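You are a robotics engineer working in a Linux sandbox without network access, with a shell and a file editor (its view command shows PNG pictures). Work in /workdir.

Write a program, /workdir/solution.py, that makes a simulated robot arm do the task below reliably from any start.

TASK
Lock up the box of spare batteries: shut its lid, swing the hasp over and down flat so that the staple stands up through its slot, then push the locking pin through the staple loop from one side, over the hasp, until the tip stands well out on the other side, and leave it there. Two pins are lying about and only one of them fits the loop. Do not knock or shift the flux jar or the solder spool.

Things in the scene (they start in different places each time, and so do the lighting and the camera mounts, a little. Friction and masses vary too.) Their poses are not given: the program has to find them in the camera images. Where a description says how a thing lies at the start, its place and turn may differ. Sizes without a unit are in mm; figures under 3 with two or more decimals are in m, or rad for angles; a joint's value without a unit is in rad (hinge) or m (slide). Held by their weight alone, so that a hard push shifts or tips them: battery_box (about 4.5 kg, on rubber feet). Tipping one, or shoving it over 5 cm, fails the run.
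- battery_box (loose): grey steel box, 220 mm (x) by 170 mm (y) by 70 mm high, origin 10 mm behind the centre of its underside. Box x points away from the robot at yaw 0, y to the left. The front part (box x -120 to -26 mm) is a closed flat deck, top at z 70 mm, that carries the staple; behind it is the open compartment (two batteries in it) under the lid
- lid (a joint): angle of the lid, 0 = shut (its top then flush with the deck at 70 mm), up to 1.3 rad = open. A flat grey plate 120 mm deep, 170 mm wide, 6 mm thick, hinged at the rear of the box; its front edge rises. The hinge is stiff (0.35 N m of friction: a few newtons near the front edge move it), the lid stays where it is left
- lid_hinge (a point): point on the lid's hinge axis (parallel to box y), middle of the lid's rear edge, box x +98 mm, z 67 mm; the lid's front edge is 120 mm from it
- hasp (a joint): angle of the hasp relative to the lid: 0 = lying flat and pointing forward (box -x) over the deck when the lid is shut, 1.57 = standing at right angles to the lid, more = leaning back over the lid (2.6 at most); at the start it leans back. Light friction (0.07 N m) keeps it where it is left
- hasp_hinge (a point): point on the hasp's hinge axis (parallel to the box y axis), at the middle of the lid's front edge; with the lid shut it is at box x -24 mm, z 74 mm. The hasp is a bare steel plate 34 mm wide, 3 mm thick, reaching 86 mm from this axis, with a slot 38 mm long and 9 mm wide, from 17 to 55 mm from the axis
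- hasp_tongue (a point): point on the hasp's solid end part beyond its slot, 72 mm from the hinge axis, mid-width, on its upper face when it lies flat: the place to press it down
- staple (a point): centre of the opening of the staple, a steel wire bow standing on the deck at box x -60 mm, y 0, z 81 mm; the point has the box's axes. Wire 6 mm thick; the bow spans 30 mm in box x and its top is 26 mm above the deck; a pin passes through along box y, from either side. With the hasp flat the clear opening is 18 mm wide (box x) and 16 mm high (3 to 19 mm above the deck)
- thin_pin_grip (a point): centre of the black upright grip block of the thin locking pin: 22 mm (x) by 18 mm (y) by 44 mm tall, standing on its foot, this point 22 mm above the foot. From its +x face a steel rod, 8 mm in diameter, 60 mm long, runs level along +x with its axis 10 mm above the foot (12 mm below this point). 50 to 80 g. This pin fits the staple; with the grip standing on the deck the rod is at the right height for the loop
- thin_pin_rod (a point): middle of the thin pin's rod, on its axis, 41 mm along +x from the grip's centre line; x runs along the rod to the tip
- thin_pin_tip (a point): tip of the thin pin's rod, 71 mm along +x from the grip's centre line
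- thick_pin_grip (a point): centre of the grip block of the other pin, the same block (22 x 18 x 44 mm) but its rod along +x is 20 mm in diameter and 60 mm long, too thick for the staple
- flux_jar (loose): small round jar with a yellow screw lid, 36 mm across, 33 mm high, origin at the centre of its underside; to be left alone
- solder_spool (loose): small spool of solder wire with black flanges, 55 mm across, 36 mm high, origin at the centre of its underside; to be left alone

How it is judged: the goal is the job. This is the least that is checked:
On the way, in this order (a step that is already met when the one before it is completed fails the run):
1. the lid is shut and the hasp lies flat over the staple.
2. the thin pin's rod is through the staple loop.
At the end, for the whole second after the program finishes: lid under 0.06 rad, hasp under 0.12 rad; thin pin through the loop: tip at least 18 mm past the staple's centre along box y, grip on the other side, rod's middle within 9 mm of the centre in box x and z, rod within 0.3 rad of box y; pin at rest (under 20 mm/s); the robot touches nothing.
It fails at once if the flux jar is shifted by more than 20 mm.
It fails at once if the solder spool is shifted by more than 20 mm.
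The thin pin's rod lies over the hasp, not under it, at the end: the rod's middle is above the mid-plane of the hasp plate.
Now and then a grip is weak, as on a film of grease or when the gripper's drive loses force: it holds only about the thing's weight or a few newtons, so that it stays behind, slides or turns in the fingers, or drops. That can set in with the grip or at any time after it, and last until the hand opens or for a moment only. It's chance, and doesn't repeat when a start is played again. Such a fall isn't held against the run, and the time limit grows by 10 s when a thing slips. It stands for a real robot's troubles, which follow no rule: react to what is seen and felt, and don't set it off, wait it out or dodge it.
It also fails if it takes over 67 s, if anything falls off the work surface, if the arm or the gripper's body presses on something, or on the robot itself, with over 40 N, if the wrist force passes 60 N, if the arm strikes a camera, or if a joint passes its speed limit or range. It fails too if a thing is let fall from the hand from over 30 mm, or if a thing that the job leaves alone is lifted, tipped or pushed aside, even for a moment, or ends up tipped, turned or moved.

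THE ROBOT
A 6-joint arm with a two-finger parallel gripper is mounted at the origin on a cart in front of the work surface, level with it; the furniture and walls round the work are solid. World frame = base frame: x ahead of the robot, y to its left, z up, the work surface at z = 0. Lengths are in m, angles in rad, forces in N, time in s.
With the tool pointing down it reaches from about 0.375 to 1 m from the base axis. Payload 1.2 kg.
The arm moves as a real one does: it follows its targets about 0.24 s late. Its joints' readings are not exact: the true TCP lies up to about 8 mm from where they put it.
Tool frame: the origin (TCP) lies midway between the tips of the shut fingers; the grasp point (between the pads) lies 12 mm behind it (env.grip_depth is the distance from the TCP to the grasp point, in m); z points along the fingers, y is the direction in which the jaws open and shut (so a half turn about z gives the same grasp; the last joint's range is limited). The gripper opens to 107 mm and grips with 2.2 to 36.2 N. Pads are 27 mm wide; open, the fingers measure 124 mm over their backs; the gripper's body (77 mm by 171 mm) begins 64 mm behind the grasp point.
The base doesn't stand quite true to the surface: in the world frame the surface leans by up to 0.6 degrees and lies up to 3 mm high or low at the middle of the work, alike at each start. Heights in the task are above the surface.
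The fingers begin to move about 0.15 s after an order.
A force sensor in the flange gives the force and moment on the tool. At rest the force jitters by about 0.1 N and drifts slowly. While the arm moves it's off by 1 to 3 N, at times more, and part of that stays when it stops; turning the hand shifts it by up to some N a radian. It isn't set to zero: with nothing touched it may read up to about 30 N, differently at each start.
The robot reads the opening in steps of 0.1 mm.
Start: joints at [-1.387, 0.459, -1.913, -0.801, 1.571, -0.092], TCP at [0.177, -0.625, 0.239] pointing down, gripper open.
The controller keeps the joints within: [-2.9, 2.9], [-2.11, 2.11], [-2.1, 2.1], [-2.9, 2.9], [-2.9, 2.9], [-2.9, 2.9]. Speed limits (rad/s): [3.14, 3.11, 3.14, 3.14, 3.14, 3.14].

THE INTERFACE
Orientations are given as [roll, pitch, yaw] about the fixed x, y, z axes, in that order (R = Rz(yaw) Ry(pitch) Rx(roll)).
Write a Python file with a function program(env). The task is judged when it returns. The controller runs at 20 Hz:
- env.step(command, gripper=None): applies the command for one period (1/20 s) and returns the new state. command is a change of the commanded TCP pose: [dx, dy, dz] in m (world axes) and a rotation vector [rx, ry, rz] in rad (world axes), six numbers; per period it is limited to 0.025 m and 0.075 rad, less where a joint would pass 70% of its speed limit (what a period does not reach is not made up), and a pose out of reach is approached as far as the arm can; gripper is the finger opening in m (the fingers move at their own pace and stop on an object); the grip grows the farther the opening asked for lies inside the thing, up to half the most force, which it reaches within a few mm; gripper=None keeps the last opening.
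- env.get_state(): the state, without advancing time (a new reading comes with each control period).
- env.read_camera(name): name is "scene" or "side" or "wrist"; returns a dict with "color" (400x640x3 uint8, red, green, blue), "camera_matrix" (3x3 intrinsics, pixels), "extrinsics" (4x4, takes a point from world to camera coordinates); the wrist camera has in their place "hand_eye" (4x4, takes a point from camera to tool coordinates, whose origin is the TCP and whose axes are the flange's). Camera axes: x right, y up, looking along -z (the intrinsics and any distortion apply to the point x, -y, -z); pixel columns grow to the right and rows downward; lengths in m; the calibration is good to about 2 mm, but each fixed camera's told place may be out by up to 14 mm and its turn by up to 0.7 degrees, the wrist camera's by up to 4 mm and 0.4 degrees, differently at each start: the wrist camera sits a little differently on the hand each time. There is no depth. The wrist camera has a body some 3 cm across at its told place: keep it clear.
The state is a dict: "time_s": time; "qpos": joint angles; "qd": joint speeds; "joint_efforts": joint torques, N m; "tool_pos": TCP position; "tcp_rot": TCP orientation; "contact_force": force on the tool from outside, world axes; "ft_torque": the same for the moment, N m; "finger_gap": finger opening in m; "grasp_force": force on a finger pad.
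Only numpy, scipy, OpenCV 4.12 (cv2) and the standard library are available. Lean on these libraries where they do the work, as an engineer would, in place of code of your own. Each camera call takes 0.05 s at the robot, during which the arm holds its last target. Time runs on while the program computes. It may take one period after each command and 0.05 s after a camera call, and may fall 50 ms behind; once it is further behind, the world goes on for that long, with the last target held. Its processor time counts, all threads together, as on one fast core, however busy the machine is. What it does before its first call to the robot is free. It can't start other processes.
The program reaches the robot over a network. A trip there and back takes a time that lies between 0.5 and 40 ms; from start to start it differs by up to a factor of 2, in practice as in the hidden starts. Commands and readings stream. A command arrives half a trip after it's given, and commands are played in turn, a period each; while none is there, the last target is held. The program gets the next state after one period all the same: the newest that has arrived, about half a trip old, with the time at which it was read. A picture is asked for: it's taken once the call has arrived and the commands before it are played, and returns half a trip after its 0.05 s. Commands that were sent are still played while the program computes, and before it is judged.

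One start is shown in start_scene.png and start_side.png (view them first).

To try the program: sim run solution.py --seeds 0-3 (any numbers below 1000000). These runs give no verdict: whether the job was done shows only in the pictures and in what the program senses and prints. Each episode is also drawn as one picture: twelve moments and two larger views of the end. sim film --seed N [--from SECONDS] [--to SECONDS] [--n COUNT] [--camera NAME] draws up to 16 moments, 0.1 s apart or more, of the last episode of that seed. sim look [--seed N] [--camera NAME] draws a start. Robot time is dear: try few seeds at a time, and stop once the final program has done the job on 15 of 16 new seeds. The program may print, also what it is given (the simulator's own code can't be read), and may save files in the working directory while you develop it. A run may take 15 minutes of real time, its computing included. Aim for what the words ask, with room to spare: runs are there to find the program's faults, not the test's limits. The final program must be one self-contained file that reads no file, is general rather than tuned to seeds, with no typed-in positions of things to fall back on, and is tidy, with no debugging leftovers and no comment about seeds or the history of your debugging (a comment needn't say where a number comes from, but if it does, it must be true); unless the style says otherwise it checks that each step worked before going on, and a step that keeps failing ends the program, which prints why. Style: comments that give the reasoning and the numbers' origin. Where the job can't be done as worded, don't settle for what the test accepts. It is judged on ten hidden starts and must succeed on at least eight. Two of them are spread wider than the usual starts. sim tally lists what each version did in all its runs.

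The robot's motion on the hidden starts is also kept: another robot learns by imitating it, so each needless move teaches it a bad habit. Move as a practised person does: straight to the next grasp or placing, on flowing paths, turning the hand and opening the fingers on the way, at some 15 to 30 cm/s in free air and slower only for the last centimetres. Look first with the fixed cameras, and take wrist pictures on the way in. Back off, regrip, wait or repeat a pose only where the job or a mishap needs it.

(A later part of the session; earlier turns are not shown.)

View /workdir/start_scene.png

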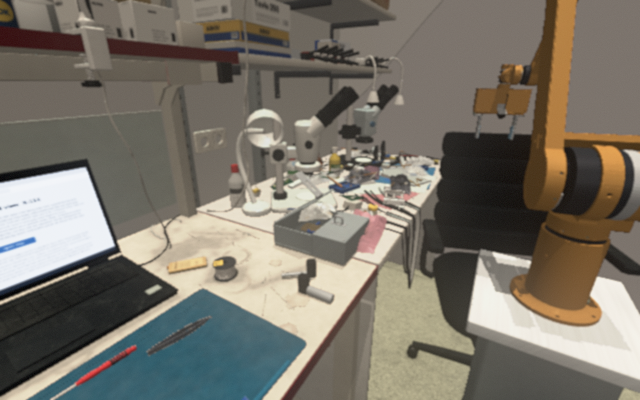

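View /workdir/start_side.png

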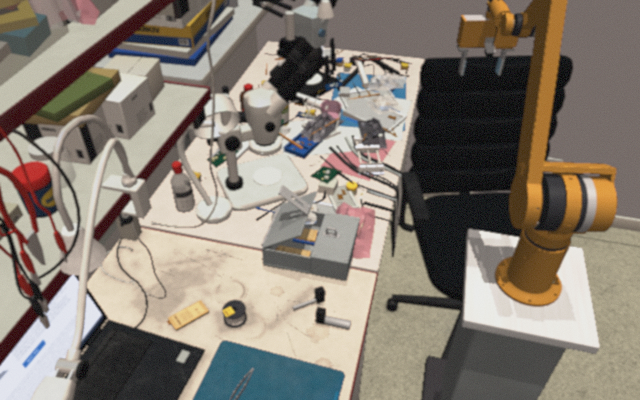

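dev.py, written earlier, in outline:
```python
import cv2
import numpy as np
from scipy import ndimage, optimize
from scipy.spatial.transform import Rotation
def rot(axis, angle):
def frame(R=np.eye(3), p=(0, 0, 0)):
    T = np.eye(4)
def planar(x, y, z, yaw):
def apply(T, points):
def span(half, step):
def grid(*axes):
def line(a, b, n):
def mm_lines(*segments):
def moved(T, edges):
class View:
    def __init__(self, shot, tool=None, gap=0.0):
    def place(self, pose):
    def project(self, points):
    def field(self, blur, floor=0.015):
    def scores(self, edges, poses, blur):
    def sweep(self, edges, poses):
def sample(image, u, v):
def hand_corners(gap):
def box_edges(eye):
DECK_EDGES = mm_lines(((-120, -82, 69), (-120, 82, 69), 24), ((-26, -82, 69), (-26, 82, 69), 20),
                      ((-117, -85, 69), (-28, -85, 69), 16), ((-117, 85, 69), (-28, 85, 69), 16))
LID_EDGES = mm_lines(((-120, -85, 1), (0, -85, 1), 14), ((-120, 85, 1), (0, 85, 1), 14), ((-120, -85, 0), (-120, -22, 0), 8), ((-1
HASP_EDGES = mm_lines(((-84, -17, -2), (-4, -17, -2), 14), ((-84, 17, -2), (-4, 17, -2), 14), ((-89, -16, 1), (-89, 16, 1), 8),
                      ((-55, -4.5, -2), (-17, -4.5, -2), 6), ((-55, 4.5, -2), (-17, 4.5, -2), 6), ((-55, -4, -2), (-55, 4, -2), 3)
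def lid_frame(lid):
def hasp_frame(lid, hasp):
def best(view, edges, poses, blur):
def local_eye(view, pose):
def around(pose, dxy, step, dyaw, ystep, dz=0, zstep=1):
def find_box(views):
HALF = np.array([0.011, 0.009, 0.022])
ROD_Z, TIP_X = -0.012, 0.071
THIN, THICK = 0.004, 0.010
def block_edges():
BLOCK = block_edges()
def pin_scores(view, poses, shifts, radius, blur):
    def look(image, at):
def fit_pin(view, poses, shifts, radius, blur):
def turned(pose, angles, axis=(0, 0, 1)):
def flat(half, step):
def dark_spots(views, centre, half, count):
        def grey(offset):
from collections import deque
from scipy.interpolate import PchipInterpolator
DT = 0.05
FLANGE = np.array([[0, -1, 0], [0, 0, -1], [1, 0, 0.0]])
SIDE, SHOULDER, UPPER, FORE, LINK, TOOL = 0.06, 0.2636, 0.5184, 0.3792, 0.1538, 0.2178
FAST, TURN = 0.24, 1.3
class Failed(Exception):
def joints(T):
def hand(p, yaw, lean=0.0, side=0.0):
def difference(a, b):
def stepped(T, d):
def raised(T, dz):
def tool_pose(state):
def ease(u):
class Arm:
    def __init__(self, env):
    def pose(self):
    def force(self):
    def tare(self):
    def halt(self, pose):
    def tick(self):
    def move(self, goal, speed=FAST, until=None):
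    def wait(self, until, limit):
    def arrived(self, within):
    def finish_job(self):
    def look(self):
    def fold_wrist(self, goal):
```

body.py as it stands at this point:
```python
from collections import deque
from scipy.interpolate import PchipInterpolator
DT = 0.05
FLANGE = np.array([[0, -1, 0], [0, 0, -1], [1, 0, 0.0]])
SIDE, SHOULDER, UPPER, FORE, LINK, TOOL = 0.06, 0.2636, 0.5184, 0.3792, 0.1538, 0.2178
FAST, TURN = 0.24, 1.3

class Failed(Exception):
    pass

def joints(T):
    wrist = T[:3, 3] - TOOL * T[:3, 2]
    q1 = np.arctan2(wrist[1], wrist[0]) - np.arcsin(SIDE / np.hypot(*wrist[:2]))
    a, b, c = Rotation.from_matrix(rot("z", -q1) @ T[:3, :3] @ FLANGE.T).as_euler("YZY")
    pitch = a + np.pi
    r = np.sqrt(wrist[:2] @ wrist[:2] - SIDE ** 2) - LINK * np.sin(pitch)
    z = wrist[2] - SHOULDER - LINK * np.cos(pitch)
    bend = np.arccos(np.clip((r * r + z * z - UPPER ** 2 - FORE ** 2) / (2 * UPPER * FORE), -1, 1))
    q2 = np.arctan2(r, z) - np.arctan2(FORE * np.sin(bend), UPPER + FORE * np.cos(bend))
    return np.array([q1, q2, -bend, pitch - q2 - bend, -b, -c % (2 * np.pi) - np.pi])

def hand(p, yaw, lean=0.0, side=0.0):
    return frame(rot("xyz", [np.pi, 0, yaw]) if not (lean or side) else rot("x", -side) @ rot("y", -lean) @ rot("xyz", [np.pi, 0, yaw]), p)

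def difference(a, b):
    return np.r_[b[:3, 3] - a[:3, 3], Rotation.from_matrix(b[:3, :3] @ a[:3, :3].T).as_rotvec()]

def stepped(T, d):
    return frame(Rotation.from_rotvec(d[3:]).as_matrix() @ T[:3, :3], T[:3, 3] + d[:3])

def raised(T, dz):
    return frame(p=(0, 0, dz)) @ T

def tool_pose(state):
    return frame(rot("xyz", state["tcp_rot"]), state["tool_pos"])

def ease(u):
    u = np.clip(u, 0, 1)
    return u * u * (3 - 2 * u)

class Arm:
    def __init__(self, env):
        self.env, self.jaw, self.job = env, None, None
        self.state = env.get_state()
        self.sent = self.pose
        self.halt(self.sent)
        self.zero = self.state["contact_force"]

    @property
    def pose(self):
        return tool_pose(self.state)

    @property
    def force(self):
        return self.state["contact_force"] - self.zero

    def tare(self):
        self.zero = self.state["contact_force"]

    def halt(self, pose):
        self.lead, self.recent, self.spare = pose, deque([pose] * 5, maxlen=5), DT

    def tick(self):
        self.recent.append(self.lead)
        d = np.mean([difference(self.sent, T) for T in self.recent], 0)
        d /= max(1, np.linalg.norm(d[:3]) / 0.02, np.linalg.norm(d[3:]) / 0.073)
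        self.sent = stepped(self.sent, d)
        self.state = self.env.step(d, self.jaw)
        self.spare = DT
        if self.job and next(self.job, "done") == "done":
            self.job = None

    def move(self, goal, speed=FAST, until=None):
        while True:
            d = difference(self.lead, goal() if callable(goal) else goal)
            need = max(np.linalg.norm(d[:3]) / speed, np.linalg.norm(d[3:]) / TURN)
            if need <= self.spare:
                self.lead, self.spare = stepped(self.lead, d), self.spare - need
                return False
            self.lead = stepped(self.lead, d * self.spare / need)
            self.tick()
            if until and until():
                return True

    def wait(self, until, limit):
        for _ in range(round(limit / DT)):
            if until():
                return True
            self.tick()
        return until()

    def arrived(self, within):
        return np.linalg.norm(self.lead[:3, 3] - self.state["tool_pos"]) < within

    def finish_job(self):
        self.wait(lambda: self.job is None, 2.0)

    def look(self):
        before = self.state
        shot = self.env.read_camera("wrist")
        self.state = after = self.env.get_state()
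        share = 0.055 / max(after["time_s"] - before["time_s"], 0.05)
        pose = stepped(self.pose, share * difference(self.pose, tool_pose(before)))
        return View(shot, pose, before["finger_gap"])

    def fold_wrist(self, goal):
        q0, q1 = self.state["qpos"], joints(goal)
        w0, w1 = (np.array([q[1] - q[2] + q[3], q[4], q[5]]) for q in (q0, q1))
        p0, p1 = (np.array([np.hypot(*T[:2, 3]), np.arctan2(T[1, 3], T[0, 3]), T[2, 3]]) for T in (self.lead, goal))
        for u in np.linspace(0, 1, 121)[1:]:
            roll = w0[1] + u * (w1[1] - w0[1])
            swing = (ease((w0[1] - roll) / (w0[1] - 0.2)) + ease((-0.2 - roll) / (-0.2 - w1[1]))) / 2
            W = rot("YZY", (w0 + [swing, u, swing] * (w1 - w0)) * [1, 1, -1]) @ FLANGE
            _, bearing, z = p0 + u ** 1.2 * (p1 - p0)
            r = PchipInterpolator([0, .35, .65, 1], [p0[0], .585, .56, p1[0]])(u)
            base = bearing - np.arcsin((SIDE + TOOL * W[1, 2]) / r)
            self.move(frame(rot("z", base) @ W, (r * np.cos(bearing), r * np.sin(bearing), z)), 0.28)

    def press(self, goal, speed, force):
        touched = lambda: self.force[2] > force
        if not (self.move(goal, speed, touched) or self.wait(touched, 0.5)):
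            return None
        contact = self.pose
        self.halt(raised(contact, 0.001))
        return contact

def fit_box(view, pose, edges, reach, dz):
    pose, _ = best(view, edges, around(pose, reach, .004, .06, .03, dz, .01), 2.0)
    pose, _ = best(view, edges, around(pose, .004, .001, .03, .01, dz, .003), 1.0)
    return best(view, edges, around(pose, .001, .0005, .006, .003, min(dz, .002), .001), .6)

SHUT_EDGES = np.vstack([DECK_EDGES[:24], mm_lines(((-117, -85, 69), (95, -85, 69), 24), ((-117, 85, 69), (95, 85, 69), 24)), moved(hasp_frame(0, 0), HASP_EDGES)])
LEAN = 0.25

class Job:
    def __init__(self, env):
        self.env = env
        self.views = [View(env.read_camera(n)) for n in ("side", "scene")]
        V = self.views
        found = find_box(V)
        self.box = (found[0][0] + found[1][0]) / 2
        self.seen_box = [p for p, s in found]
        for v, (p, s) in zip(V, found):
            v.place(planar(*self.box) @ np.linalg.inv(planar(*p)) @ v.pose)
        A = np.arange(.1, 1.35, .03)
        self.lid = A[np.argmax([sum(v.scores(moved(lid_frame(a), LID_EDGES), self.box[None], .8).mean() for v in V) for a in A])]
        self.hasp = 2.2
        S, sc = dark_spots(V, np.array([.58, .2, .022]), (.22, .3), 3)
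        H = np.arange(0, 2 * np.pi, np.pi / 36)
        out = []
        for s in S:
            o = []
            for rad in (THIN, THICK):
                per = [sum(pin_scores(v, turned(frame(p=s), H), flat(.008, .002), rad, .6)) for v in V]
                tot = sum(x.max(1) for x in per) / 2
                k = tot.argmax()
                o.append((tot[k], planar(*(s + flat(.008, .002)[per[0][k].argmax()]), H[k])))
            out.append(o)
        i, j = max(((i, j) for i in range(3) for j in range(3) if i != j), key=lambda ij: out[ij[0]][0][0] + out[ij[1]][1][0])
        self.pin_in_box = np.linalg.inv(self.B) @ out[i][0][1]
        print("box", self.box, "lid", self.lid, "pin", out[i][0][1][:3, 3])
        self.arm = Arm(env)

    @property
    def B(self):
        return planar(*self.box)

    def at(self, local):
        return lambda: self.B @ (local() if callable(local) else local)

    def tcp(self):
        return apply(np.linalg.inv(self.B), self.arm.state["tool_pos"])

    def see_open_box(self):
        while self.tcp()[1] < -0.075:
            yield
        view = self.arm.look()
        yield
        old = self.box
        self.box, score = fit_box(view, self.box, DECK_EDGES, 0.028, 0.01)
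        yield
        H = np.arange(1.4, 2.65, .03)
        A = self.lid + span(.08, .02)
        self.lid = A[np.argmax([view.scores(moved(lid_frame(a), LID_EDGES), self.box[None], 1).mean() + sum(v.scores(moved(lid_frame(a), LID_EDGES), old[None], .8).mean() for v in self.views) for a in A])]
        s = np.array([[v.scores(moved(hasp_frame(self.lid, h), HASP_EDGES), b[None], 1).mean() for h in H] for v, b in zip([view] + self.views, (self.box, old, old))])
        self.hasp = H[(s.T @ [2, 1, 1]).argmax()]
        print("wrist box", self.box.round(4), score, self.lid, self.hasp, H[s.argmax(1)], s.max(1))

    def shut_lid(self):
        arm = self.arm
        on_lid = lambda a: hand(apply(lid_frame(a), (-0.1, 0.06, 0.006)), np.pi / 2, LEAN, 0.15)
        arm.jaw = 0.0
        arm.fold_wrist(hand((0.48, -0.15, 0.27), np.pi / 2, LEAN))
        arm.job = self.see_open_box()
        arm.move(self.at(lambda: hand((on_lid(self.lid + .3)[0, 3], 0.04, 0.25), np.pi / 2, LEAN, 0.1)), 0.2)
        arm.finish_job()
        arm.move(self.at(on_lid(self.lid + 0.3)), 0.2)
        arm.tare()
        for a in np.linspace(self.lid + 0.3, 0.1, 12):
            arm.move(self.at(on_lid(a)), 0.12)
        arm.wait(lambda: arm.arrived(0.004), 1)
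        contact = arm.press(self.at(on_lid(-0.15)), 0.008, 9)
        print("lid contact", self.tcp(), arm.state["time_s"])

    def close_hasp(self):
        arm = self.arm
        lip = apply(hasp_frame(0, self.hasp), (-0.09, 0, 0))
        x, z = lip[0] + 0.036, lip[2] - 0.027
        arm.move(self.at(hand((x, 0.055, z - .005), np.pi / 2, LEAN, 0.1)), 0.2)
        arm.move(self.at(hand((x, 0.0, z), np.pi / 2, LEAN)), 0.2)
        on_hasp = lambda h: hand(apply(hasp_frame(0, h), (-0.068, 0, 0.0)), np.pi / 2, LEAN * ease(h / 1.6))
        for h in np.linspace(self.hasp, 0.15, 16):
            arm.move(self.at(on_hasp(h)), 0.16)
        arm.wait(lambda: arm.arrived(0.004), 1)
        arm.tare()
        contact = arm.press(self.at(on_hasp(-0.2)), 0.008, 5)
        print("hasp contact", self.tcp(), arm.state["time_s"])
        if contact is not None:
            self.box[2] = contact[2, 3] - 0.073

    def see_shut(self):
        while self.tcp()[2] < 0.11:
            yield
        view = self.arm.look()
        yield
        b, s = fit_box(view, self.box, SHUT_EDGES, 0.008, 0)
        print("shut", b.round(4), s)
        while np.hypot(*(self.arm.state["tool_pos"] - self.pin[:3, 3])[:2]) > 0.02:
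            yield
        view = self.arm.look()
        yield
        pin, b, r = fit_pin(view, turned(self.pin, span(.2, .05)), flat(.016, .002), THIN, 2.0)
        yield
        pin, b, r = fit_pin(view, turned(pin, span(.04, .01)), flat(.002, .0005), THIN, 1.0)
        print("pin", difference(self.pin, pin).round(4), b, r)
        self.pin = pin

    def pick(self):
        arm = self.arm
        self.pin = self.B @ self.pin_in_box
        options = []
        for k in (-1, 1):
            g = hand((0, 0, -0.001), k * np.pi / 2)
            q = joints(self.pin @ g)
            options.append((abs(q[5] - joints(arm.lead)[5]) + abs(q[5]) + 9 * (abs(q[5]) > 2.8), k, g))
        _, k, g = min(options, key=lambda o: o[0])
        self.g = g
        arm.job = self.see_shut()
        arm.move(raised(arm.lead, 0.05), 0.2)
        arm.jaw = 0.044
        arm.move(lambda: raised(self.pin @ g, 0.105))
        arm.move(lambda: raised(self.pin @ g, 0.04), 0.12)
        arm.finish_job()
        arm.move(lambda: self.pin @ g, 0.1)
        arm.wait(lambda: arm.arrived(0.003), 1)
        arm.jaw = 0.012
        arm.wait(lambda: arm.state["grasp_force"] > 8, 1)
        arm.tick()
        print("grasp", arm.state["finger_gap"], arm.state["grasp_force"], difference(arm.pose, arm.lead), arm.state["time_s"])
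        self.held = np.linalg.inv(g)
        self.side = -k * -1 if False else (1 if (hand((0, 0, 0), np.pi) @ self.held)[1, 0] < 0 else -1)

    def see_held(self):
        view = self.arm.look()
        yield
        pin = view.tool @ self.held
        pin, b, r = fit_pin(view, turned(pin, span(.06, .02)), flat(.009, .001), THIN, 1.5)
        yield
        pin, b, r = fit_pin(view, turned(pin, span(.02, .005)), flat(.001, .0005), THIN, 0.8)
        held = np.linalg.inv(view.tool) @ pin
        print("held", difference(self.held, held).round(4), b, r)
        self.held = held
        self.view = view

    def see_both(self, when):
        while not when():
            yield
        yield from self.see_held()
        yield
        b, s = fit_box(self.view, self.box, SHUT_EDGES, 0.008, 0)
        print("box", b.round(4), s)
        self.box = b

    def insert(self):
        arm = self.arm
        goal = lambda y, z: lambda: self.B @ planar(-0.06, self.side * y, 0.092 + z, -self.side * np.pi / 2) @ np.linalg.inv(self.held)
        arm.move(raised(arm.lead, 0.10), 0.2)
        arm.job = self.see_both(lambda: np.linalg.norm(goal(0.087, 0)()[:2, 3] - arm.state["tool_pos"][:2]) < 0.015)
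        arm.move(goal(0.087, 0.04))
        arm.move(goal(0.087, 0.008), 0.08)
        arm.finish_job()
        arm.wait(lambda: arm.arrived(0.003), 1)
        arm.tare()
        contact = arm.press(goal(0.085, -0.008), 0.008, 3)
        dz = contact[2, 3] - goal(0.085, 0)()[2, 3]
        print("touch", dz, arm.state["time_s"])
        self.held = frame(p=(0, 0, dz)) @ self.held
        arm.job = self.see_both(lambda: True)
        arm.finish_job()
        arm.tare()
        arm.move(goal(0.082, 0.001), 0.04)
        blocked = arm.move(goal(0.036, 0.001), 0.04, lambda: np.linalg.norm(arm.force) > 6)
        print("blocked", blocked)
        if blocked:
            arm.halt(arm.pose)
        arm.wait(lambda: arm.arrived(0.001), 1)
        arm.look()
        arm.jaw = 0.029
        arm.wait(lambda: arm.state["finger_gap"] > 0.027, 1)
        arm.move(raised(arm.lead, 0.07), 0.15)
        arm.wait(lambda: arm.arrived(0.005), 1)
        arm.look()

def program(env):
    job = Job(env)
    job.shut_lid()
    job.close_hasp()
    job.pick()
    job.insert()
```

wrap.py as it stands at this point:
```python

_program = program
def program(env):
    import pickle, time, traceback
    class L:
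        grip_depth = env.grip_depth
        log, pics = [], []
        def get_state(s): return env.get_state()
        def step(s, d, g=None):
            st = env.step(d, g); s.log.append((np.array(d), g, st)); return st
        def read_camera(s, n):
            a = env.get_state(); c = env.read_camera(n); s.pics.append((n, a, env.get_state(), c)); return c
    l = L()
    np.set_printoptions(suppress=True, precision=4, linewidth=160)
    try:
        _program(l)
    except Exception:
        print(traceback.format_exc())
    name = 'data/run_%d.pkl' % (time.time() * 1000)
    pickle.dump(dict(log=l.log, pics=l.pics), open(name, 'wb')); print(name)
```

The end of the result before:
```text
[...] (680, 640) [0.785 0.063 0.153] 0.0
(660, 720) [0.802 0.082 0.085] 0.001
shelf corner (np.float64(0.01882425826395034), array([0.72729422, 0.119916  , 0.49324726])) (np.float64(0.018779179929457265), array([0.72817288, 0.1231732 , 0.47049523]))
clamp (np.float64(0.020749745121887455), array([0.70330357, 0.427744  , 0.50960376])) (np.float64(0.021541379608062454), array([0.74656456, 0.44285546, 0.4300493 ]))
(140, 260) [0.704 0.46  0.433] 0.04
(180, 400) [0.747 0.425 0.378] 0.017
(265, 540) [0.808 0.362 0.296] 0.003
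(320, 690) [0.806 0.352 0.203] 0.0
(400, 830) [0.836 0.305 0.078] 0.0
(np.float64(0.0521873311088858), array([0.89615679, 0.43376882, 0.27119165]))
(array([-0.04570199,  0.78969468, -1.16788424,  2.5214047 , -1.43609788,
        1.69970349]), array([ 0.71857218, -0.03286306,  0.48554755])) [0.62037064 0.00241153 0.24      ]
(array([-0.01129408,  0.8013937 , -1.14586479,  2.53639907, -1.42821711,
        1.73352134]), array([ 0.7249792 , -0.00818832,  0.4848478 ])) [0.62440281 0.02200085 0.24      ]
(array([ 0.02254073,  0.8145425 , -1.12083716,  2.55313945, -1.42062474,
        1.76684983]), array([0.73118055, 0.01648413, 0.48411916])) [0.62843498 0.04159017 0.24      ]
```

```bash
cd /workdir; python3 - <<'E'
s=open('body.py').read()
head=s[:s.index('def joints')]
arm=s[s.index('def difference'):s.index('    def fold_wrist')]
open('body.py','w').write(head+'''
def joints(T, folded):
    wrist = T[:3, 3] - TOOL * T[:3, 2]
    q1 = np.arctan2(wrist[1], wrist[0]) - np.arcsin(SIDE / np.hypot(*wrist[:2]))
    pitch, q5, c = Rotation.from_matrix(rot("z", -q1) @ T[:3, :3] @ FLANGE.T).as_euler("YZY")
    pitch, q5, q6 = (pitch + np.pi, -q5, -c % (2 * np.pi) - np.pi) if folded else (pitch, q5, -c)
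    pitch %= 2 * np.pi
    r = np.sqrt(wrist[:2] @ wrist[:2] - SIDE ** 2) - LINK * np.sin(pitch)
    z = wrist[2] - SHOULDER - LINK * np.cos(pitch)
    bend = np.arccos(np.clip((r * r + z * z - UPPER ** 2 - FORE ** 2) / (2 * UPPER * FORE), -1, 1))
    q2 = np.arctan2(r, z) - np.arctan2(FORE * np.sin(bend), UPPER + FORE * np.cos(bend))
    return np.array([q1, q2, -bend, pitch - q2 - bend, q5, q6]), r * np.cos(q1)

ELBOW = -2.05
def hand(p, heading, lean=0.0, side=0.0):
    return frame(rot("xyz", [np.pi - side, -lean, heading]), p)

def least_lean(p, heading, side=0.0, most=0.35):
    slack = lambda lean: joints(hand(p, heading, lean, side), False)[0][2] - ELBOW
    if slack(most) > 0:
        return most
    return optimize.brentq(slack, -1.1, most, xtol=1e-3) if slack(-1.1) > 0 else -1.1

'''+arm+'''
    def fold_wrist(self, goal):
        (q0, _), (q1, _) = joints(self.lead, False), joints(goal, True)
        w0, w1 = (np.array([q[1] - q[2] + q[3], q[4], q[5]]) for q in (q0, q1))
        p0, p1 = self.lead[:3, 3], goal[:3, 3]
        for u in np.linspace(0, 1, 121)[1:]:
            roll = w0[1] + u * (w1[1] - w0[1])
            swing = 0.6 * ease((w0[1] - roll) / (w0[1] - 0.2)) + 0.4 * ease((-0.2 - roll) / (-0.2 - w1[1]))
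            pitch, _, spin = w0 + swing * (w1 - w0)
            W = rot("YZY", [pitch, roll, -spin]) @ FLANGE
            x, y, z = p0 + [u ** 1.5, u, u] * (p1 - p0) + [0, 0, 0.075 * np.sin(np.pi * u)]
            out, across, up = TOOL * W[:, 2] + LINK * np.array([np.sin(pitch), 0, np.cos(pitch)]) + [0, SIDE, SHOULDER]
            r = max(np.hypot(x, y), np.hypot(np.sqrt(0.478 ** 2 - (z - up) ** 2) + out, across))
            bearing = np.arctan2(y, x)
            self.move(frame(rot("z", bearing - np.arcsin(across / r)) @ W, (r * np.cos(bearing), r * np.sin(bearing), z)))

    def press(self, goal, speed, force):
        touched = lambda: self.force[2] > force
        if not (self.move(goal, speed, touched) or self.wait(touched, 0.5)):
            return None
        contact = self.pose
        self.halt(raised(contact, 0.001))
        return contact

def fit_box(view, pose, edges, reach, dz):
    pose, _ = best(view, edges, around(pose, reach, .004, .06, .03, dz, .01), 2.0)
    pose, _ = best(view, edges, around(pose, .004, .001, .03, .01, dz, .003), 1.0)
    return best(view, edges, around(pose, .001, .0005, .006, .003, min(dz, .002), .001), .6)

SHUT_EDGES = np.vstack([DECK_EDGES[:24], mm_lines(((-117, -85, 69), (95, -85, 69), 24), ((-117, 85, 69), (95, 85, 69), 24)), moved(hasp_frame(0, 0), HASP_EDGES)])
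PAD, FINGER = 0.0135, 0.0085

class Job:
    def __init__(self, env):
        self.env = env
        self.survey()
        self.arm = Arm(env)

    def survey(self):
        env = self.env
        self.views = [View(env.read_camera(n)) for n in ("side", "scene")]
        V = self.views
        found = find_box(V)
        self.box = (found[0][0] + found[1][0]) / 2
        for v, (p, s) in zip(V, found):
            v.place(planar(*self.box) @ np.linalg.inv(planar(*p)) @ v.pose)
        A = np.arange(.1, 1.35, .03)
        self.lid = A[np.argmax([sum(v.scores(moved(lid_frame(a), LID_EDGES), self.box[None], .8).mean() for v in V) for a in A])]
        self.hasp = 2.2
        S, sc = dark_spots(V, np.array([.58, .2, .022]), (.22, .3), 3)
        H = np.arange(0, 2 * np.pi, np.pi / 36)
        out = []
        for s in S:
            o = []
            for rad in (THIN, THICK):
                per = [sum(pin_scores(v, turned(frame(p=s), H), flat(.008, .002), rad, .6)) for v in V]
                tot = sum(x.max(1) for x in per) / 2
                k = tot.argmax()
                o.append((tot[k], planar(*(s + flat(.008, .002)[per[0][k].argmax()]), H[k])))
            out.append(o)
        i, j = max(((i, j) for i in range(3) for j in range(3) if i != j), key=lambda ij: out[ij[0]][0][0] + out[ij[1]][1][0])
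        self.pin_in_box = np.linalg.inv(self.B) @ out[i][0][1]
        print("box", self.box, "lid", self.lid, "pin", out[i][0][1][:3, 3])

    @property
    def B(self):
        return planar(*self.box)

    def tcp(self):
        return apply(np.linalg.inv(self.B), self.arm.state["tool_pos"])

    def reach(self, local, side=0.0):
        p = apply(self.B, local)
        return hand(p, self.box[3], least_lean(p, self.box[3], side), side)

    def see_open_box(self):
        while self.tcp()[1] < -0.07:
            yield
        view = self.arm.look()
        self.arm.jaw = 0.0
        yield
        old = self.box
        self.box, score = fit_box(view, self.box, np.vstack([DECK_EDGES, moved(lid_frame(self.lid), LID_EDGES)[::2]]), 0.028, 0.01)
        yield
        H = np.arange(1.4, 2.65, .03)
        A = self.lid + span(.08, .02)
        self.lid = A[np.argmax([view.scores(moved(lid_frame(a), LID_EDGES), self.box[None], 1).mean() + sum(v.scores(moved(lid_frame(a), LID_EDGES), old[None], .8).mean() for v in self.views) for a in A])]
        s = np.array([[v.scores(moved(hasp_frame(self.lid, h), HASP_EDGES), b[None], 1).mean() for h in H] for v, b in zip([view] + self.views, (self.box, old, old))])
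        self.hasp = H[(s.T @ [2, 1, 1]).argmax()]
        print("wrist box", self.box.round(4), score, self.lid, self.hasp, H[s.argmax(1)], s.max(1))

    def on_lid(self, angle):
        T, point = self.reach(apply(lid_frame(angle), (-0.1, 0.06, 0.012)), 0.45), apply(lid_frame(angle), (-0.1, 0.06, 0.003))
        normal = lid_frame(angle)[:3, 2]
        stand_off = np.abs(self.B[:3, :3] @ normal @ T[:3, :2]) @ [PAD, FINGER]
        return self.reach(point + stand_off * normal, 0.45)

    def travel(self):
        arm = self.arm
        start, heading = arm.lead[:3, 3], arm.state["tcp_rot"][2]
        x = apply(lid_frame(self.lid + 0.25), (-0.1, 0, 0.012))[0]
        knots = np.array([start, (0.45, -0.2, 0.285), apply(self.B, (x, 0.045, 0.25))])
        s = np.r_[0, np.cumsum(np.linalg.norm(np.diff(knots, axis=0), axis=1))]
        path = CubicSpline(s / s[-1], knots, bc_type="natural")
        arm.job = self.see_open_box()
        for u in np.linspace(0, 1, 41)[1:]:
            p, yaw, side = path(u), heading + u * (self.box[3] - heading), 0.3 * ease((u - 0.8) / 0.2)
            arm.move(hand(p, yaw, least_lean(p, yaw, side, 0.35 * u * u), side), 0.28 if u < 0.8 else 0.2)
        arm.finish_job()

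    def shut_lid(self):
        arm = self.arm
        arm.move(self.on_lid(self.lid + 0.25), 0.18)
        arm.tare()
        for a in np.linspace(self.lid + 0.25, 0.1, 12):
            arm.move(self.on_lid(a), 0.12)
        arm.wait(lambda: arm.arrived(0.004), 1)
        contact = arm.press(self.on_lid(-0.15), 0.008, 9)
        print("lid contact", difference(self.on_lid(0), arm.pose), arm.state["time_s"])

    def on_hasp(self, angle, y=0.0, side=0.0):
        radius = 0.045 + 0.017 * ease(angle / 1.5)
        lean = 0.0
        for _ in range(3):
            finger = np.pi / 2 - lean
            face = min(angle, finger)
            point = apply(hasp_frame(0, angle), (-radius - 0.028, y, -0.001)) + rot("y", face) @ (0.028, 0, PAD * abs(np.cos(finger - face)))
            lean = least_lean(apply(self.B, point), self.box[3])
        return self.reach(point, side)

    def close_hasp(self):
        arm = self.arm
        start = min(self.hasp + 0.3, 2.75)
        arm.jaw = 0.026
        arm.move(self.on_hasp(start, 0.06, 0.35), 0.18)
        arm.move(self.on_hasp(start), 0.15)
        for h in np.linspace(start, 0.2, 20):
            arm.move(self.on_hasp(h), 0.15)
        arm.wait(lambda: arm.arrived(0.004), 1)
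        arm.tare()
        contact = arm.press(raised(self.on_hasp(0), -0.012), 0.008, 6)
        print("hasp contact", difference(self.on_hasp(0), arm.pose), arm.state["time_s"])

    def see_shut(self):
        while self.tcp()[2] < 0.1:
            yield
        view = self.arm.look()
        self.arm.jaw = 0.044
        yield
        b, s = fit_box(view, self.box, SHUT_EDGES, 0.008, 0)
        print("shut", b.round(4), s)
        while np.linalg.norm(difference(self.arm.pose, raised(self.pin @ self.g, 0.1)) * [1, 1, 0, .15, .15, .15]) > 0.025:
            yield
        view = self.arm.look()
        yield
        pin, b, r = fit_pin(view, turned(self.pin, span(.2, .067)), flat(.021, .003), THIN, 2.5)
        yield
        ray = (view.eye - pin[:3, 3]) / (view.eye - pin[:3, 3])[2]
        fits = []
        for dz in span(.012, .004):
            fits.append(fit_pin(view, turned(frame(p=dz * ray) @ pin, span(.04, .02)), flat(.003, .00075), THIN, 1.0))
        pin, b, r = max(fits, key=lambda f: f[1] + f[2])
        print("pin", difference(self.pin, pin).round(4), b, r, [round(float(f[1] + f[2]), 2) for f in fits])
        self.pin = pin

    def seat(self, y, z, held=None, side=None):
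        held, side = (self.held, self.side) if held is None else (held, side)
        return self.B @ planar(-0.06, side * y, 0.092 + z, -side * np.pi / 2) @ np.linalg.inv(held)

    def choose(self):
        options = []
        for k, penalty in ((-1, 0), (1, 0), (0, 1.0), (2, 3.0)):
            for lean in span(0.6, 0.1):
                g = frame(p=(0, 0, 0.012)) @ hand((0, 0, 0), k * np.pi / 2, lean)
                g = g @ frame(p=(0, 0, 0.009))
                picks = [joints(raised(self.pin @ g, dz), True) for dz in (0, 0.1)]
                for side in (1, -1):
                    all_q = picks + [joints(self.seat(y, 0, np.linalg.inv(g), side), True) for y in (0.035, 0.087)]
                    q, x = np.array([a for a, _ in all_q]), np.array([a for _, a in all_q])
                    excess = max(0, ELBOW - q[:, 2].min()) + max(0, q[:, 3].max() - 2.82) + max(0, np.abs(q[:, 5]).max() - 2.8) + 4 * max(0, x.max() - 0.715)
                    turn = abs(q[0, 5] - q[3, 5])
                    options.append((50 * excess + 10 * (turn > 2.9) + penalty + 2 * abs(lean) + 0.7 * turn + 0.2 * abs(q[0, 5] - 1) + 0.5 * (side < 0), k, lean, side, g, excess))
        cost, self.k, lean, self.side, self.g, ex = min(options, key=lambda o: o[0])
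        print("grasp", self.k, lean, self.side, round(cost, 2), ex)

    def pick(self):
        arm = self.arm
        self.pin = self.B @ self.pin_in_box
        self.choose()
        g = self.g
        arm.job = self.see_shut()
        arm.move(raised(arm.lead, 0.04), 0.2)
        arm.fold_wrist(raised(self.pin @ g, 0.105))
        arm.move(lambda: raised(self.pin @ g, 0.045), 0.1)
        arm.finish_job()
        arm.move(lambda: raised(self.pin @ g, 0.035), 0.1)
        arm.move(lambda: self.pin @ g, 0.1)
        arm.wait(lambda: arm.arrived(0.003), 1)
        arm.jaw = 0.010
        arm.wait(lambda: arm.state["grasp_force"] > 8, 1)
        arm.tick()
        print("grasp", arm.state["finger_gap"], arm.state["grasp_force"], difference(arm.pose, arm.lead), arm.state["time_s"])
        self.held = np.linalg.inv(g)

    def see_held(self):
        view = self.arm.look()
        yield
        pin = view.tool @ self.held
        pin, b, r = fit_pin(view, turned(pin, span(.06, .02)), flat(.009, .001), THIN, 1.5)
        yield
        pin, b, r = fit_pin(view, turned(pin, span(.02, .005)), flat(.001, .0005), THIN, 0.8)
        held = np.linalg.inv(view.tool) @ pin
        print("held", difference(self.held, held).round(4), b, r)
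        self.held = held
        self.view = view

    def see_both(self, when, dz):
        while not when():
            yield
        yield from self.see_held()
        yield
        b, s = fit_box(self.view, self.box, SHUT_EDGES, 0.016 if dz else 0.004, dz)
        print("box", b.round(4), s)
        self.box = b

    def insert(self):
        arm = self.arm
        goal = lambda y, z: lambda: self.seat(y, z)
        arm.move(raised(arm.lead, 0.10), 0.2)
        arm.job = self.see_both(lambda: np.linalg.norm(goal(0.087, 0)()[:2, 3] - arm.state["tool_pos"][:2]) < 0.015, 0.01)
        arm.move(goal(0.087, 0.045))
        arm.move(goal(0.087, 0.025), 0.08)
        arm.finish_job()
        arm.move(goal(0.087, 0.008), 0.08)
        arm.wait(lambda: arm.arrived(0.003), 1)
        arm.tare()
        contact = arm.press(goal(0.085, -0.008), 0.008, 3)
        dz = contact[2, 3] - goal(0.085, 0)()[2, 3]
        print("touch", dz, arm.state["time_s"])
        self.box[2] += dz
        arm.job = self.see_both(lambda: True, 0)
        arm.finish_job()
        arm.tare()
        arm.move(goal(0.082, 0.001), 0.04)
        blocked = arm.move(goal(0.036, 0.001), 0.04, lambda: np.linalg.norm(arm.force) > 6)
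        print("blocked", blocked)
        if blocked:
            arm.halt(arm.pose)
        arm.wait(lambda: arm.arrived(0.001), 1)
        arm.look()
        arm.jaw = 0.029
        arm.wait(lambda: arm.state["finger_gap"] > 0.027, 1)
        arm.move(raised(arm.lead, 0.07), 0.15)
        arm.wait(lambda: arm.arrived(0.005), 1)
        arm.look()

def program(env):
    job = Job(env)
    job.travel()
    job.shut_lid()
    job.close_hasp()
    job.pick()
    job.insert()
''')
s=open('body.py').read().replace('import PchipInterpolator','import CubicSpline');open('body.py','w').write(s)
s=open('wrap.py').read().replace("except Exception:","except BaseException:");open('wrap.py','w').write(s)
E
cat vis.py body.py wrap.py > dev.py
cat > mock.py <<'E'
import sys,io,contextlib
from dev import *
import dev
D=dev.FLANGE
def arm_points(T,fold):
    q,_=joints(T,fold);R1=rot('z',q[0]);S=np.array([0,0,SHOULDER]);E=S+R1@rot('y',q[1])@[0,0,UPPER];J=E+R1@rot('y',q[1]-q[2])@[0,0,FORE];L=R1[:,1];W=T[:3,3]-TOOL*T[:3,2]
    sph=[(J+L*a,.045) for a in(0,.03,.06)]+[(J+(E-J)*a,.03) for a in np.linspace(0,1,12)]+[(W+(J+L*.06-W)*a,.035) for a in(0,.5)]+[(W-T[:3,2]*.03,.03),(apply(T,[.078,.023,-.158]),.017)]
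    body=apply(T,grid(np.linspace(-.0385,.0385,3),np.linspace(-.0855,.0855,9),[-.076,-.11,-.15]))
    return q,np.r_[[s[0] for s in sph],body],np.r_[[s[1] for s in sph],np.zeros(len(body))]
def seg(P,a,b,r):
    a,b=np.array(a),np.array(b);u=np.clip((P-a)@(b-a)/((b-a)@(b-a)),0,1);return np.linalg.norm(P-a-u[:,None]*(b-a),axis=1)-r
def cub(P,lo,hi):
    d=np.maximum(np.array(lo)-P,P-np.array(hi));return np.linalg.norm(np.maximum(d,0),axis=1)+np.minimum(d.max(1),0)
def clear(T,fold,B,lid,hasp):
    q,P,r=arm_points(T,fold);o={}
    o['cord1']=np.minimum(seg(P,(.79,.05,.15),(.772,.03,.45),.006),seg(P,(.772,.03,.45),(.75,.04,.62),.006))-r
    o['cord2']=np.minimum(seg(P,(.81,.35,.1),(.805,.36,.3),.004),seg(P,(.805,.36,.3),(.74,.44,.42),.004))-r
    o['shelf']=np.minimum(cub(P,(.715,.11,.465),(1,1,.5)),cub(P,(.75,.11,.42),(1,1,.5)))-r
    o['micro']=np.minimum(seg(P,(.70,-.19,.15),(.70,-.19,.28),.05),seg(P,(.68,-.22,.3),(.615,-.29,.38),.035))-r
    o['lamp']=seg(P,(.80,-.085,.28),(.80,-.085,.3),.055)-r
    o['box']=cub(apply(np.linalg.inv(B),P),(-.12,-.085,0),(.1,.085,.07))-r
    o['low']=P[:,2]-r-.044
    H=apply(np.linalg.inv(T)@B,np.r_[apply(hasp_frame(lid,hasp),grid(np.linspace(-.09,0,6),[-.017,.017],[0])),apply(lid_frame(lid),grid([-.12,-.06,0],np.linspace(-.085,.085,9),[.003])),[[-.048,0,.096],[-.072,0,.096]]])
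    o['hasp']=np.minimum(cub(H,(-.0385,-.0855,-.15),(.0385,.0855,-.076)),np.linalg.norm(H-[.078,.023,-.158],axis=1)-.017)
    o={k:v.min() for k,v in o.items()};o['q3']=(q[2]+2.1);o['q4']=2.9-abs(q[3]);o['q6']=2.9-abs(q[5]);return q,o
class Env:
    def __init__(s): s.T=frame(rot('xyz',[np.pi,0,-1.295]),(.177,-.625,.239));s.x=s.y=s.T;s.t=0;s.q=[];s.g=.107;s.phase='';
    def get_state(s): return dict(time_s=s.t,tool_pos=s.y[:3,3],tcp_rot=Rotation.from_matrix(s.y[:3,:3]).as_euler('xyz'),contact_force=np.zeros(3),finger_gap=max(s.g,.022),grasp_force=18*(s.g<.015))
    def step(s,d,g):
        s.x=stepped(s.x,.3*difference(s.x,s.T));s.y=stepped(s.y,.55*difference(s.y,s.x));s.T=stepped(s.T,d);s.t+=.05;s.q.append((s.T,s.y,s.phase));s.g=g or 0;return s.get_state()
def one(seed,verbose=False):
    rg=np.random.default_rng(seed);e=Env()
    class J(Job):
        def survey(s):
            s.box=np.array([rg.uniform(.5,.64),rg.uniform(-.04,.15),0,rg.uniform(-.3,.3)]);s.lid=rg.uniform(.4,1);s.hasp=rg.uniform(1.75,2.4)
            while 1:
                p=planar(rg.uniform(.39,.69),rg.uniform(.13,.35),.022,rg.uniform(-np.pi,np.pi));s.pin_in_box=np.linalg.inv(s.B)@p
                if min(s.pin_in_box[1,3],apply(s.pin_in_box,[.071,0,0])[1])>.12 and np.hypot(p[0,3]-.7,p[1,3]-.27)>.07 and np.hypot(*p[:2,3])<.72:break
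        def see_open_box(s): yield
        def see_shut(s): yield
        def see_both(s,*a): yield
    Arm.look=lambda s:None
    def press(s,goal,speed,force):
        g=goal() if callable(goal) else goal;g=stepped(s.lead,.42*difference(s.lead,g));s.move(g,.015);s.halt(g);return g
    Arm.press=press
    out=io.StringIO()
    with contextlib.redirect_stdout(out):
        j=J(e)
        for ph in('travel','shut_lid','close_hasp','pick','insert'): e.phase=ph;getattr(j,ph)()
    worst={};prev=np.array([-1.387,.459,-1.913,-.801,1.571,-.092]);lid,hasp=j.lid,j.hasp
    for T,y,ph in e.q:
        fold=min((0,1),key=lambda f:np.abs(joints(T,f)[0]-prev).sum());qc=joints(T,fold)[0];sp=np.abs(qc-prev).max()*20;prev=qc
        l=apply(np.linalg.inv(j.B),y[:3,3])
        if ph=='shut_lid': lid=np.clip(np.arctan2(l[2]-.067,.098-l[0])-.12,0,lid)
        if ph=='close_hasp':
            lid=0
            if abs(l[1])<.02: hasp=np.clip(np.arctan2(l[2]-.074,-.024-l[0])-.2,0,hasp)
        if ph in('pick','insert'): lid=hasp=0
        _,o=clear(T,fold,j.B,lid,hasp);o['hasp']=clear(y,fold,j.B,lid,hasp)[1]['hasp'];o['speed']=2.19-sp
        if verbose: print(ph,T[:3,3].round(3),qc.round(2),round(sp,2))
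        for k,v in o.items():
            if v<worst.get(k,(9,))[0]:worst[k]=(v,ph)
    g=[l for l in out.getvalue().split('\n') if l.startswith('grasp')][0]
    print(seed,j.box.round(2),'%.2f %.2f'%(j.lid,j.hasp),j.pin[:2,3].round(2),'%.1f'%np.arctan2(j.pin[1,0],j.pin[0,0]),g[:40],'t=%.1f'%e.t,{k:(round(float(v),3),p[:5]) for k,(v,p) in worst.items() if v<.02})
if __name__=='__main__':
    if len(sys.argv)==2: one(int(sys.argv[1]),True)
    else:
        from multiprocessing import Pool
        Pool(4).map(one,range(int(sys.argv[1]),int(sys.argv[2])))
E
OMP_NUM_THREADS=1 python3 mock.py 0 40 | sort -n
```

```text
0 [ 0.59  0.01  0.   -0.28] 0.41 2.28 [0.55 0.34] 2.0 grasp 1 -0.1 -1 0.9 0 t=20.1 {'micro': (0.007, 'inser')}
1 [ 0.57  0.14  0.   -0.21] 0.97 1.95 [0.52 0.31] -0.6 grasp -1 0.0 1 1.07 0 t=20.3 {'speed': (-16.014, 'pick')}
2 [0.54 0.02 0.   0.19] 0.46 2.14 [0.61 0.17] -2.8 grasp 0 -0.30000000000000004 1 2.99 0 t=18.6 {'shelf': (0.017, 'pick'), 'box': (0.015, 'pick')}
3 [0.51 0.   0.   0.18] 0.75 1.81 [0.52 0.24] -2.1 grasp -1 0.0 1 0.74 0 t=18.1 {'low': (0.02, 'pick')}
4 [0.63 0.06 0.   0.29] 0.45 2.14 [0.5  0.31] -2.0 grasp -1 -0.1 1 1.0 0 t=18.9 {}
5 [0.61 0.11 0.   0.01] 0.57 1.79 [0.4  0.35] 1.0 grasp 1 0.0 -1 1.44 0 t=20.0 {'cord1': (0.017, 'inser'), 'shelf': (0.017, 'inser'), 'lamp': (0.007, 'inser'), 'hasp': (0.019, 'close')}
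6 [ 0.58  0.03  0.   -0.08] 0.62 2.39 [0.58 0.28] -1.1 grasp -1 -0.2 1 0.88 0 t=19.2 {'speed': (-7.724, 'pick')}
7 [0.59 0.13 0.   0.17] 0.54 1.95 [0.54 0.25] 3.1 grasp -1 0.0 1 1.46 0 t=19.6 {'speed': (-1.075, 'pick')}
8 [ 0.55  0.15  0.   -0.11] 0.87 2.32 [0.61 0.35] -2.4 grasp -1 -0.4 1 1.48 0 t=19.2 {}
9 [0.62 0.01 0.   0.06] 0.87 2.22 [0.4  0.23] -0.1 grasp -1 0.0 1 1.19 0 t=20.4 {'cord1': (0.012, 'inser'), 'lamp': (0.012, 'inser'), 'speed': (-3.558, 'pick')}
10 [ 0.63 -0.    0.    0.2 ] 0.49 2.08 [0.43 0.28] 2.1 grasp 1 -0.1 -1 1.17 0 t=20.0 {'micro': (-0.047, 'inser'), 'lamp': (-0.008, 'inser')}
11 [0.52 0.05 0.   0.06] 0.42 1.85 [0.54 0.28] -1.4 grasp -1 0.0 1 0.23 0 t=18.3 {'low': (0.018, 'pick'), 'speed': (-2.693, 'pick')}
12 [ 0.54  0.14  0.   -0.19] 0.51 1.98 [0.59 0.34] 2.7 grasp 1 -0.4 -1 2.28 0 t=20.0 {'shelf': (0.015, 'pick')}
13 [0.62 0.12 0.   0.19] 0.56 1.80 [0.43 0.31] -0.0 grasp -1 -0.1 1 1.41 0 t=20.1 {'shelf': (0.014, 'inser'), 'hasp': (0.019, 'close')}
14 [0.62 0.03 0.   0.12] 0.92 2.17 [0.55 0.3 ] 1.4 grasp 1 -0.1 -1 1.46 0 t=20.1 {'micro': (-0.036, 'inser'), 'lamp': (0.009, 'inser')}
15 [ 0.6   0.12  0.   -0.09] 0.43 2.12 [0.53 0.34] 1.8 grasp 1 0.0 -1 0.81 0 t=20.0 {}
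16 [ 0.58  0.04  0.   -0.24] 0.61 2.15 [0.4  0.32] 2.2 grasp 1 0.0 -1 0.83 0 t=20.3 {'micro': (0.008, 'inser'), 'speed': (-10.931, 'pick')}
17 [ 0.62 -0.01  0.    0.03] 0.62 1.89 [0.51 0.22] 0.7 grasp 1 0.0 -1 1.58 0 t=19.4 {'micro': (-0.06, 'inser'), 'lamp': (-0.009, 'inser'), 'hasp': (0.02, 'close')}
18 [ 0.56  0.1   0.   -0.13] 0.45 2.38 [0.56 0.27] 0.5 grasp 1 -0.1 -1 1.8 0 t=19.4 {'speed': (-1.126, 'pick')}
19 [ 0.56  0.14  0.   -0.14] 0.44 1.95 [0.61 0.3 ] 0.2 grasp 2 -0.30000000000000004 1 5.17 0 t=19.8 {'shelf': (0.019, 'pick'), 'box': (0.015, 'pick')}
20 [ 0.54  0.05  0.   -0.23] 0.71 2.02 [0.6  0.23] 0.9 grasp 1 -0.30000000000000004 -1 1.79 0 t=18.9 {}
21 [0.61 0.08 0.   0.13] 0.45 2.16 [0.59 0.35] -1.8 grasp -1 -0.2 1 0.93 0 t=19.1 {'cord2': (0.013, 'pick'), 'speed': (-0.347, 'pick')}
22 [ 0.55 -0.    0.   -0.25] 0.79 2.05 [0.41 0.25] 0.7 grasp 1 0.0 -1 1.51 0 t=19.4 {'micro': (0.008, 'inser')}
23 [ 0.6   0.08  0.   -0.22] 0.47 2.17 [0.6  0.23] -0.5 grasp -1 -0.5 1 2.26 0 t=20.0 {'shelf': (0.018, 'pick'), 'box': (0.003, 'pick'), 'hasp': (0.005, 'inser')}
24 [0.55 0.04 0.   0.04] 0.70 2.12 [0.56 0.32] -2.6 grasp -1 -0.1 1 1.28 0 t=18.8 {}
25 [ 0.52 -0.04  0.   -0.17] 0.62 1.75 [0.45 0.35] 1.8 grasp 1 0.0 -1 1.01 0 t=19.5 {'micro': (-0.003, 'inser'), 'low': (0.019, 'pick'), 'hasp': (0.019, 'shut_')}
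26 [ 0.57  0.    0.   -0.26] 0.83 2.28 [0.55 0.27] -2.1 grasp -1 -0.1 1 0.6 0 t=19.0 {}
27 [ 0.6   0.02  0.   -0.23] 0.59 2.36 [0.48 0.34] -0.6 grasp -1 -0.1 1 1.06 0 t=20.0 {}
28 [0.62 0.13 0.   0.16] 0.42 1.78 [0.49 0.32] 2.8 grasp 1 -0.1 -1 1.47 0 t=20.2 {'shelf': (0.016, 'inser'), 'lamp': (0.012, 'inser'), 'hasp': (0.018, 'close'), 'speed': (-1.073, 'pick')}
29 [0.51 0.06 0.   0.01] 0.56 1.83 [0.4  0.18] 1.8 grasp 1 0.0 -1 0.88 0 t=18.7 {'low': (0.017, 'pick'), 'speed': (-2.861, 'pick')}
30 [ 0.53  0.04  0.   -0.24] 0.76 2.26 [0.65 0.2 ] -2.5 grasp 0 -0.6000000000000001 1 3.11 0 t=19.0 {'box': (0.002, 'pick'), 'hasp': (-0.0, 'inser')}
31 [ 0.63 -0.03  0.    0.1 ] 0.68 2.19 [0.4  0.14] -2.0 grasp -1 0.0 1 0.61 0 t=19.0 {'cord1': (0.016, 'inser'), 'lamp': (-0.008, 'inser'), 'speed': (-3.833, 'pick')}
32 [ 0.52  0.07  0.   -0.07] 0.59 2.20 [0.55 0.26] 2.6 grasp 1 -0.1 -1 1.47 0 t=19.7 {}
33 [0.56 0.07 0.   0.24] 0.55 2.13 [0.5 0.3] 0.3 grasp -1 0.0 1 1.41 0 t=20.0 {}
34 [ 0.5   0.13  0.   -0.15] 0.79 2.06 [0.63 0.32] 2.5 grasp 0 -0.5 -1 3.12 0 t=19.3 {'cord2': (0.017, 'pick')}
35 [0.55 0.05 0.   0.26] 0.97 1.81 [0.39 0.23] 2.6 grasp -1 0.0 -1 0.89 0 t=19.4 {'micro': (-0.018, 'inser'), 'speed': (-2.063, 'pick')}
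36 [0.53 0.04 0.   0.24] 0.64 2.19 [0.54 0.25] 2.4 grasp 1 0.0 -1 0.81 0 t=19.4 {'micro': (-0.004, 'inser')}
37 [ 0.6   0.09  0.   -0.26] 0.82 1.96 [0.53 0.35] -2.7 grasp -1 -0.1 1 1.17 0 t=19.2 {'shelf': (0.019, 'inser')}
38 [0.57 0.01 0.   0.13] 0.78 2.36 [0.4  0.31] -0.0 grasp -1 0.0 1 1.05 0 t=19.9 {}
39 [ 0.57  0.06  0.   -0.22] 0.58 2.13 [0.46 0.24] 0.4 grasp 1 0.0 -1 1.62 0 t=19.3 {}
```

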